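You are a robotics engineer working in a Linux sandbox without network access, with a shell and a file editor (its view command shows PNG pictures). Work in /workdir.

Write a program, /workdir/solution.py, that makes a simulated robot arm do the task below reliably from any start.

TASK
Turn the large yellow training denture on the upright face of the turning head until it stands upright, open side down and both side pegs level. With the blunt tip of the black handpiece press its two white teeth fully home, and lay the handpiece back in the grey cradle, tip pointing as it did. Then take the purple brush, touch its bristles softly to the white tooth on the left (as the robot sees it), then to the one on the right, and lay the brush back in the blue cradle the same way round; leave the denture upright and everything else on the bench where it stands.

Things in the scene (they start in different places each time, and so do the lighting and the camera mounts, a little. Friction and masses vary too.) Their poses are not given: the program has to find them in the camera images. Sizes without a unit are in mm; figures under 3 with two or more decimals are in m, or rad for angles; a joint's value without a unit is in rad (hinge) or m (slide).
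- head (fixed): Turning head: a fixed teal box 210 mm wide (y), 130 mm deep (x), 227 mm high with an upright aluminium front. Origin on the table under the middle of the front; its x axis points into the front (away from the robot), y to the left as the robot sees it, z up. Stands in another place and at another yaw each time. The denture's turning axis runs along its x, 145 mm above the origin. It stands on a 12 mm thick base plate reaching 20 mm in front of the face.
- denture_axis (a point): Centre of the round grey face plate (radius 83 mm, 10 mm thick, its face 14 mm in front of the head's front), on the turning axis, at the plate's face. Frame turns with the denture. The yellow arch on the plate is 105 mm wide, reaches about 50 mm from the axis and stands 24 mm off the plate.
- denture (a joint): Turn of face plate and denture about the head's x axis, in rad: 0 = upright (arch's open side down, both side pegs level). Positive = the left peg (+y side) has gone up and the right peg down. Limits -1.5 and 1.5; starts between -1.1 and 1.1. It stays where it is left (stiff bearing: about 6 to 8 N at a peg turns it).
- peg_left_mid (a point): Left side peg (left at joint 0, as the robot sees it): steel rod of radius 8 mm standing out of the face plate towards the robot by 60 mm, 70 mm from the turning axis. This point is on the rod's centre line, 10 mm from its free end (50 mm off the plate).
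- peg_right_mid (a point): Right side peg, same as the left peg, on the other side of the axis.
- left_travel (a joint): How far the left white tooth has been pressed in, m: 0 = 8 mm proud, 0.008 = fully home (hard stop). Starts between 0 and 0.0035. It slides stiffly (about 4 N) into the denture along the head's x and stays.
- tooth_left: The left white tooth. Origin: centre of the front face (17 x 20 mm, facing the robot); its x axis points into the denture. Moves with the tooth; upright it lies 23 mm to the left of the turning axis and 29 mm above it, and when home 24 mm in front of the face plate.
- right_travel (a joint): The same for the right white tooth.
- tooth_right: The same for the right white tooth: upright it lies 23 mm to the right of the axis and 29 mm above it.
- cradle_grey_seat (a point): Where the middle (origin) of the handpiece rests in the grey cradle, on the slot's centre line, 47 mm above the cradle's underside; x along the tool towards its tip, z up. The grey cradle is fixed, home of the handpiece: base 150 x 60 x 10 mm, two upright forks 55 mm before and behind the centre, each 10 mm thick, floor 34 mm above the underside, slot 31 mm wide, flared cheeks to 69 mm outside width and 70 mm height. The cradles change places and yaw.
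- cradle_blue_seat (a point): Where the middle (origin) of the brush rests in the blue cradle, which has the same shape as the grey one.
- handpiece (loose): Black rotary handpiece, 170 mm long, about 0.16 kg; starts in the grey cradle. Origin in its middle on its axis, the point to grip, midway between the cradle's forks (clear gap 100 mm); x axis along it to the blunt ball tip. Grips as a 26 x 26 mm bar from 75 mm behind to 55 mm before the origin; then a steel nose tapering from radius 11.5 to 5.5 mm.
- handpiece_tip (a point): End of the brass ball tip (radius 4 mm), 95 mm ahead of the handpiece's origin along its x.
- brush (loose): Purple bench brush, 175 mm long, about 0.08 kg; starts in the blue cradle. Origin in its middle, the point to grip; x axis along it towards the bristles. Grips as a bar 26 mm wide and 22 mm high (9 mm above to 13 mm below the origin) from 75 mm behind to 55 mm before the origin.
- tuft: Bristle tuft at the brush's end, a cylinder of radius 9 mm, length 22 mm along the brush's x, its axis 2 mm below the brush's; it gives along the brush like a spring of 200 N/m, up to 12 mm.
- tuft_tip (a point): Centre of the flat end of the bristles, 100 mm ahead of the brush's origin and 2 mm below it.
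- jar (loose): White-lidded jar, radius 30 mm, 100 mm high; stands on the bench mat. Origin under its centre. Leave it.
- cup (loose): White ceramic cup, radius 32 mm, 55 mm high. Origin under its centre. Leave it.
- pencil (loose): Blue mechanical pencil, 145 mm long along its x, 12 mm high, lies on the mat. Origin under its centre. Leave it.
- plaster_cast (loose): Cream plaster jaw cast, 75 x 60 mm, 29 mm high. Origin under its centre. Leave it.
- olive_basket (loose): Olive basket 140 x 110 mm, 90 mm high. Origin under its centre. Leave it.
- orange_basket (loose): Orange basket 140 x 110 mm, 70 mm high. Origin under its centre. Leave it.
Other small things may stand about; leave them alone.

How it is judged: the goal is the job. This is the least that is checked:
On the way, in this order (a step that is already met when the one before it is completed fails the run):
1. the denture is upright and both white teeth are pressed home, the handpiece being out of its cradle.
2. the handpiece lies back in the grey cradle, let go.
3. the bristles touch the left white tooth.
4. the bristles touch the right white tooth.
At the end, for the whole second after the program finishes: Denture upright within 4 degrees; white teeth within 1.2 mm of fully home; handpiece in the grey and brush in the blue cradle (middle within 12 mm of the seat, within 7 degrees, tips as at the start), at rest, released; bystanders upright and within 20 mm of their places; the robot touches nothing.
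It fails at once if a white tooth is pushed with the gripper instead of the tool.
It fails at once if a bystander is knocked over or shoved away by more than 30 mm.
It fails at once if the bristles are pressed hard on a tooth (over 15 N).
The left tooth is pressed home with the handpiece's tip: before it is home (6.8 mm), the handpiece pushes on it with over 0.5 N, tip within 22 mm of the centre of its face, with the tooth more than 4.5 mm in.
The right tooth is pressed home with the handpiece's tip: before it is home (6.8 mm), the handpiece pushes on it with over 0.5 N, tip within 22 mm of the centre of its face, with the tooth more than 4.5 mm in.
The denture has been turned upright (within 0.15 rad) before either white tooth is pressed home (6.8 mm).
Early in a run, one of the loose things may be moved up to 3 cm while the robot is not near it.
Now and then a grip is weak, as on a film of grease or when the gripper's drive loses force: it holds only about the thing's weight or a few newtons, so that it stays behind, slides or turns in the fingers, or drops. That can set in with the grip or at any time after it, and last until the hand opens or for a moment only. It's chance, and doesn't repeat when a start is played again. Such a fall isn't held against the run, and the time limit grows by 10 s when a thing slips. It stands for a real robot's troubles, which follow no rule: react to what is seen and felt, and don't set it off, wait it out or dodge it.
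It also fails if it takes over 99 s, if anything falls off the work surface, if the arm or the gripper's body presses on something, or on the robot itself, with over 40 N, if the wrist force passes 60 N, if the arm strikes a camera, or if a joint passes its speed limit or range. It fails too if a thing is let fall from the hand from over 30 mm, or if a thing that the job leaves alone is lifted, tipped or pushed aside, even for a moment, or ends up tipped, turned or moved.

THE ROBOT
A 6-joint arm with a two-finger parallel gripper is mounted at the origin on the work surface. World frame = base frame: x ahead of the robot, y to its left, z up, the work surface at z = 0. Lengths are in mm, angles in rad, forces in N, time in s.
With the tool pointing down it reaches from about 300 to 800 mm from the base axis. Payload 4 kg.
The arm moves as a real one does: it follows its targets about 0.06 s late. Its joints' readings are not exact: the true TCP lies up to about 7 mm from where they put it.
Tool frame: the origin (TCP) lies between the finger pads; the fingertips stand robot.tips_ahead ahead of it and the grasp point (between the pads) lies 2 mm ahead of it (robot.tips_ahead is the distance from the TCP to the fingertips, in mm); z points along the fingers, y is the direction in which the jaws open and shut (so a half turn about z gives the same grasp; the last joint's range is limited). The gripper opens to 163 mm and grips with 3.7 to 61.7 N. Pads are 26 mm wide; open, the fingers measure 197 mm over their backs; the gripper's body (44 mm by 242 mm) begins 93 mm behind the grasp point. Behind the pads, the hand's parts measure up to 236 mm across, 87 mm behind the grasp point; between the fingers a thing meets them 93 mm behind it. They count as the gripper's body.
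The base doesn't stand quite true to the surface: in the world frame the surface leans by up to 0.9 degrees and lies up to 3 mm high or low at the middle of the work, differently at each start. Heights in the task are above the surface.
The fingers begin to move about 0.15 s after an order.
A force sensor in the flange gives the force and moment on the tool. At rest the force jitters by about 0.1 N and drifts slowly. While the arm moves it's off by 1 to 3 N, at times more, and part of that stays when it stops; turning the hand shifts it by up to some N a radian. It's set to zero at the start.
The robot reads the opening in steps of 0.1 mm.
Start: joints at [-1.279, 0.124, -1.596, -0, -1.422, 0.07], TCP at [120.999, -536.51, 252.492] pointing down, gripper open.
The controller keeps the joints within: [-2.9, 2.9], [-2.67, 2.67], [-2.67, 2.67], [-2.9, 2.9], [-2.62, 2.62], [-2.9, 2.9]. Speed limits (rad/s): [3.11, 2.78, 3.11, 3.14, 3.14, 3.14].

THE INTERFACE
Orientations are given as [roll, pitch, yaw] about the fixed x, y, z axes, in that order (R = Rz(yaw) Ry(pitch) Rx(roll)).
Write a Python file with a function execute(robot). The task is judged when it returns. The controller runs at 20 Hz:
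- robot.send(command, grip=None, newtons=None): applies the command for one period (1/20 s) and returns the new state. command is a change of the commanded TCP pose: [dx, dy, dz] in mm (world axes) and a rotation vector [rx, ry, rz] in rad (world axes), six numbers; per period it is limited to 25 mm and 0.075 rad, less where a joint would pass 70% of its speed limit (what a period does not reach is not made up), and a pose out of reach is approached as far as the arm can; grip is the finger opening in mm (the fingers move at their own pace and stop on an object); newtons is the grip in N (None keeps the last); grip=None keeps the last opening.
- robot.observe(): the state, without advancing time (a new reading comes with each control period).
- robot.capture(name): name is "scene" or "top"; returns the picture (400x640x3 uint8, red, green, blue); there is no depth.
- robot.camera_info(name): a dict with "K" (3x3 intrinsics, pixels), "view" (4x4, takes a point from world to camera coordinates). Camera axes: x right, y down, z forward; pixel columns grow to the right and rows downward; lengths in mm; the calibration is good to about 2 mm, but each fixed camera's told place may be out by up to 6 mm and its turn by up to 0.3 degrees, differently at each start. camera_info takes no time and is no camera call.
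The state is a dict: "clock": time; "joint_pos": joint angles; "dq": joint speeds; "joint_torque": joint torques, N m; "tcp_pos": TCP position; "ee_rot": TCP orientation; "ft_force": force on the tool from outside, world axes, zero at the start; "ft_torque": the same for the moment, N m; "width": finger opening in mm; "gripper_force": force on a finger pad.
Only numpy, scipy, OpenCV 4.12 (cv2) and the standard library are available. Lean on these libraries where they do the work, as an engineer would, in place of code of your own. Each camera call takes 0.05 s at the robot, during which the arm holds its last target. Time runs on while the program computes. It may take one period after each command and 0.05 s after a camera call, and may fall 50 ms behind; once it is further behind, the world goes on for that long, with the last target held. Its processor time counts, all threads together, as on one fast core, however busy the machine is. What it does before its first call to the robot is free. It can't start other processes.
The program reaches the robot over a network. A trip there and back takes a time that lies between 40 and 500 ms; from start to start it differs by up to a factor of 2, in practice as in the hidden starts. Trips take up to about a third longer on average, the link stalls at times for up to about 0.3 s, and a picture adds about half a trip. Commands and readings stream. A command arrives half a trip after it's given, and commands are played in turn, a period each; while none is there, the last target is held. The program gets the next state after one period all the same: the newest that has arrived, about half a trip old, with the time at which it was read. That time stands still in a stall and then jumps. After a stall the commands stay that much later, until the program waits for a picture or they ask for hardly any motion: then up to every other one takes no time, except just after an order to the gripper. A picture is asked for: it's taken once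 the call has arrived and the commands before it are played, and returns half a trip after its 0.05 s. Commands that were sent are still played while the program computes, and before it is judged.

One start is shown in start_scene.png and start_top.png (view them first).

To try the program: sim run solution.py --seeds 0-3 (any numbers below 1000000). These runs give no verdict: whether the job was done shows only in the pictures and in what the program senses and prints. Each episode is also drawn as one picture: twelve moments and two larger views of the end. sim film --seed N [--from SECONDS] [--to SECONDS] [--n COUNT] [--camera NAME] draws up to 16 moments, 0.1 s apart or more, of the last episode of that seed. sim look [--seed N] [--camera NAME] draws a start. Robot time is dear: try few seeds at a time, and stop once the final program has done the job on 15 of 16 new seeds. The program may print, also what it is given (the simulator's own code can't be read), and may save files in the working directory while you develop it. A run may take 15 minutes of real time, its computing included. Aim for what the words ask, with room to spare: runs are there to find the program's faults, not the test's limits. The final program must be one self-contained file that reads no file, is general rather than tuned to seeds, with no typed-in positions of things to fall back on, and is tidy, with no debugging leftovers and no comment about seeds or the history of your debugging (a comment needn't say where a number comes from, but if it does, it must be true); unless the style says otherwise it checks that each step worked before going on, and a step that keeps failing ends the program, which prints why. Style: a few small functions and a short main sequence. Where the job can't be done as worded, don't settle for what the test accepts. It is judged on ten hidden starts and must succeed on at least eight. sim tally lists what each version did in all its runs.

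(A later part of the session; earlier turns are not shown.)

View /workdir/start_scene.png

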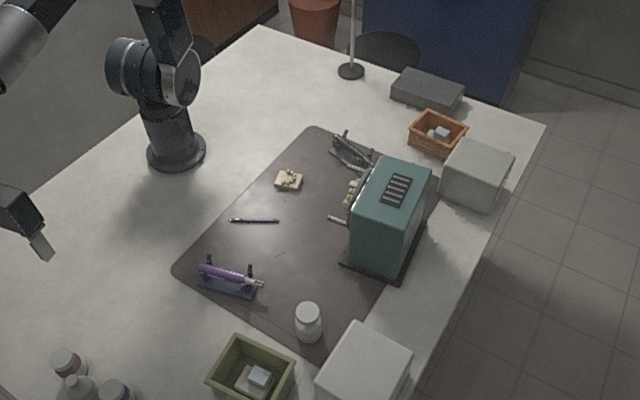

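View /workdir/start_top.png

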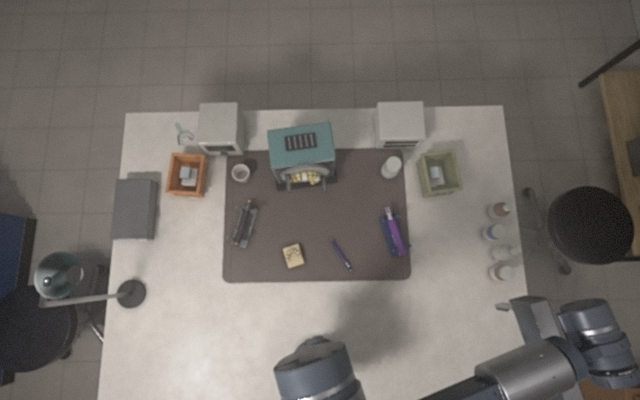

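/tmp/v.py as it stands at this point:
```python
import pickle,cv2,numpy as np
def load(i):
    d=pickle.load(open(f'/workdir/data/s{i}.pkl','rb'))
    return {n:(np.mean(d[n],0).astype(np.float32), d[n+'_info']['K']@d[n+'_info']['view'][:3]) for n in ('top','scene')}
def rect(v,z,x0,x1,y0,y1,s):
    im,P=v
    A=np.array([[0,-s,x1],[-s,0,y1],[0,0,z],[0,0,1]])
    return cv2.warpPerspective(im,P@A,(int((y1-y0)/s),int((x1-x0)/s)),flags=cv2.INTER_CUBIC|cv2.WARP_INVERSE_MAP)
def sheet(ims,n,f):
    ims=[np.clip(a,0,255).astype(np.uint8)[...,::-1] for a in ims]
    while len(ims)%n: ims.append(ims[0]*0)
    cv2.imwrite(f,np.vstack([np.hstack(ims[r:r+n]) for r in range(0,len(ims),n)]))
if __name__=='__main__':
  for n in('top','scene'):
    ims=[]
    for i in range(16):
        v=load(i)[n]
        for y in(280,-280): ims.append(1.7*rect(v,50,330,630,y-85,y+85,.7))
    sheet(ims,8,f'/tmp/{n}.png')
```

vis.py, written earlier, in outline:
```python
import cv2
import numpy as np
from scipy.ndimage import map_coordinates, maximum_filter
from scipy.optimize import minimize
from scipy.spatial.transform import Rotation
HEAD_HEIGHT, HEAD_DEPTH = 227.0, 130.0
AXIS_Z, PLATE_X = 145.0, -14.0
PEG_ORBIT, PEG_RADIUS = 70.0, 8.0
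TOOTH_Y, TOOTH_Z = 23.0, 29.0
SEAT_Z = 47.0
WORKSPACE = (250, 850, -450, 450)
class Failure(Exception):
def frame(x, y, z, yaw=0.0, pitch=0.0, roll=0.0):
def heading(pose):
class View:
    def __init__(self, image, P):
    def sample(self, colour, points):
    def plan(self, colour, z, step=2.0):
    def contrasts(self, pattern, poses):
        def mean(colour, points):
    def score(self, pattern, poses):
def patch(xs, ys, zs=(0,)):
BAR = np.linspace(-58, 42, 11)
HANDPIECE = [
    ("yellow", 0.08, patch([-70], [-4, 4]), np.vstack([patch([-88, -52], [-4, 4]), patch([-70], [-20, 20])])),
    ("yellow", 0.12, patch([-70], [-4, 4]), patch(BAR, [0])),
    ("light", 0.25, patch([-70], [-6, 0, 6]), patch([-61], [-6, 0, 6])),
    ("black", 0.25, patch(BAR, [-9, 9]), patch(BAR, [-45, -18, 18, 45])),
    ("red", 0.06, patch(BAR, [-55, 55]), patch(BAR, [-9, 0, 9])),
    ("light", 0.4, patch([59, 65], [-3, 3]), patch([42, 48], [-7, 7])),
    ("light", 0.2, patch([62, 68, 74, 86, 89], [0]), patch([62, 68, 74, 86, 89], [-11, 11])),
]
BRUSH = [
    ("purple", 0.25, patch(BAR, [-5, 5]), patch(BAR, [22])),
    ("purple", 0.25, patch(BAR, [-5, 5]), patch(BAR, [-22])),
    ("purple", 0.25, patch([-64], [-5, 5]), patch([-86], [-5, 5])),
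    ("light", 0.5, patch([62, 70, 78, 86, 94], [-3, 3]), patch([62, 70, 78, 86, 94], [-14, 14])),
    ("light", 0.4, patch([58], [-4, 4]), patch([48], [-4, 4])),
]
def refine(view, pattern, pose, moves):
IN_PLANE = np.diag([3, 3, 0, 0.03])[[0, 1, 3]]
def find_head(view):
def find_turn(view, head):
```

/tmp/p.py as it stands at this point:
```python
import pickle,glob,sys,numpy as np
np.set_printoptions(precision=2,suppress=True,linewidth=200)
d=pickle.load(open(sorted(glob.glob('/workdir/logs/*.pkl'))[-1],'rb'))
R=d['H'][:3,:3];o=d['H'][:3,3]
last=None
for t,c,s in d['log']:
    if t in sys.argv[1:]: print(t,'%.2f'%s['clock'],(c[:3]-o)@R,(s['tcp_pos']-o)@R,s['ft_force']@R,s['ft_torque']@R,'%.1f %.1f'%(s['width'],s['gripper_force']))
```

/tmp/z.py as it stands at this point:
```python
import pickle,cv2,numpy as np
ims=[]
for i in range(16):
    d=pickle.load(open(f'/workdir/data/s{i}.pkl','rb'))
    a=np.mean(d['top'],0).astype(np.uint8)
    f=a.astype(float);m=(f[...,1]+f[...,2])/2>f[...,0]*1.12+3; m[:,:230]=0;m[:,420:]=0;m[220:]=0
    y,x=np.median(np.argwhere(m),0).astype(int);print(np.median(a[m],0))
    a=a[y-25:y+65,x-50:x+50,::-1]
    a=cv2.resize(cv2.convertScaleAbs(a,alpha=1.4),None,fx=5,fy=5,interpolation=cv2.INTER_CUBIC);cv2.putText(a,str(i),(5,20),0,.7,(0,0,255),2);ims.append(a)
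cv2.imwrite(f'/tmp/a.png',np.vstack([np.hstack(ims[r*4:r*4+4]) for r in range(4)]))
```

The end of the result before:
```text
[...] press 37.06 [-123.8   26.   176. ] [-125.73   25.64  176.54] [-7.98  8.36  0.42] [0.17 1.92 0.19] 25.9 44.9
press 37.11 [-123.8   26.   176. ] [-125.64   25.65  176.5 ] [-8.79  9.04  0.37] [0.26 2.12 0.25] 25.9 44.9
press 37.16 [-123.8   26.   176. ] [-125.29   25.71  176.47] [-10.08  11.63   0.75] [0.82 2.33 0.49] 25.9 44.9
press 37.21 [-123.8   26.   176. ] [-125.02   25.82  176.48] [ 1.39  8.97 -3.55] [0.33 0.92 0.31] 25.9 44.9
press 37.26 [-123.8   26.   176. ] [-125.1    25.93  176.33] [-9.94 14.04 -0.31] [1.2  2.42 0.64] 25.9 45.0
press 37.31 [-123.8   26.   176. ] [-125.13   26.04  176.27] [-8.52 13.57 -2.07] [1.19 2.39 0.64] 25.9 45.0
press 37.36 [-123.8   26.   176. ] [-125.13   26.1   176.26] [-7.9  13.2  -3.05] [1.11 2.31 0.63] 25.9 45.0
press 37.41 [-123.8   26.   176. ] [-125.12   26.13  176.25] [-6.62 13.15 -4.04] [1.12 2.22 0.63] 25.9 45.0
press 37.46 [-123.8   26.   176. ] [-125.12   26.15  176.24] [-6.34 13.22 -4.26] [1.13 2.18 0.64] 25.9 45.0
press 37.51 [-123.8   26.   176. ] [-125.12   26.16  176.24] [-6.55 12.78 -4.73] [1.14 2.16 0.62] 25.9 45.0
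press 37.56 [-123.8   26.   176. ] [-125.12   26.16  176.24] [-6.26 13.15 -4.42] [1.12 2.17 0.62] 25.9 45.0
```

```bash
cd /workdir; cat > /tmp/s.py <<'E'
import sys,time,glob; sys.path[:0]=['/tmp','/workdir']
from v import *; from vis import *
wide=np.linspace(-42,42,9);dp=np.linspace(-10,30,6)
vent=[("light",1,patch([-19,39],wide),patch([-12,32],wide)),("light",1,patch(dp,[-54,54]),patch(dp,[-47,47])),("light",1,patch(dp,[-36,-18,0,18,36]),patch(dp,[-27,-9,9,27])),("teal",.3,patch([-22,42],wide),patch([-5,25],wide)),("teal",.3,patch(dp,[-60,60]),patch(dp,[-40,40]))]
out=[]
for i in range(16):
    v=load(i);V=View(*v['top']);S=View(*v['scene'])
    T=find_head(V)@frame(66,0,227); T,_=refine(V,vent,T,IN_PLANE)
    c=np.array([T@frame(x,y,0) for x in range(-30,30) for y in range(-30,30)]); U,s=refine(S,vent,c[S.score(vent,c).argmax()],IN_PLANE)
    p=[(W.P@X@[10,0,0,1]) for W,X in((V,T),(S,U))];p=[q[:2]/q[2] for q in p]
    X=cv2.triangulatePoints(V.P,S.P,p[0],p[1])[:,0];X=X[:3]/X[3]
    print(i,(U-T)[:3,3].round(1),round(np.degrees(heading(U)-heading(T)),1),X.round(1),round(s,2));out.append(X)
print(np.mean(out,0),np.std(out,0))
d=pickle.load(open(sorted(glob.glob('logs/*.pkl'))[-1],'rb'))
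ims=[]
for t,n,im,P,c in d['pics'][2:]:
    q=P@np.r_[c[:3],1];x,y=(q[:2]/q[2]).astype(int)
    ims.append(cv2.resize(cv2.getRectSubPix(im,(130,130),(int(x),int(y-15))),None,fx=5,fy=5,interpolation=cv2.INTER_CUBIC)*1.5)
sheet(ims,3,'/tmp/a.png')
E
python3 /tmp/s.py
```

View /tmp/a.png

```text
0 [ 10.6 -12.7   0. ] 0.1 [709.2  79.7 212.5] 0.49
1 [-7.7  4.   0. ] 0.1 [712.8 -48.1 234.7] 0.33
2 [-5.1  1.1  0. ] 0.4 [700.8 -41.4 230.9] 0.49
3 [2.1 3.8 0. ] 0.8 [722.8 -13.1 228.2] 0.54
4 [ 2.  -1.1  0. ] 1.6 [691.  -31.8 225.2] 0.56
5 [ 4.8 -4.5  0. ] 0.6 [720.6  25.9 221.2] 0.29
6 [4.4 1.5 0. ] -0.7 [713.6 -22.8 225.1] 0.51
7 [1.2 3.5 0. ] 0.0 [711.5  35.5 228.5] 0.49
8 [11.  -6.6  0. ] -0.5 [709.2  68.1 216. ] 0.47
9 [-6.4  0.5  0. ] 0.8 [726.5 -13.9 231.4] 0.38
10 [7.7 4.5 0. ] 0.3 [732.1 -47.3 225.3] 0.43
11 [ 5.3 -8.3  0. ] -0.3 [685.9 -17.2 217.8] 0.55
12 [ 6.3 -7.2  0. ] -0.5 [699.9  45.  218. ] 0.51
13 [-2.  -6.3  0. ] -0.5 [727.3  33.4 224.1] 0.35
14 [-0. -0.  0.] -0.2 [717.6   3.6 227. ] 0.48
15 [ 5.5 -6.2  0. ] 0.3 [716.1  21.2 219.7] 0.58
[712.3016032    4.80206275 224.10857862] [12.49508185 39.21056508  5.93469161]
```

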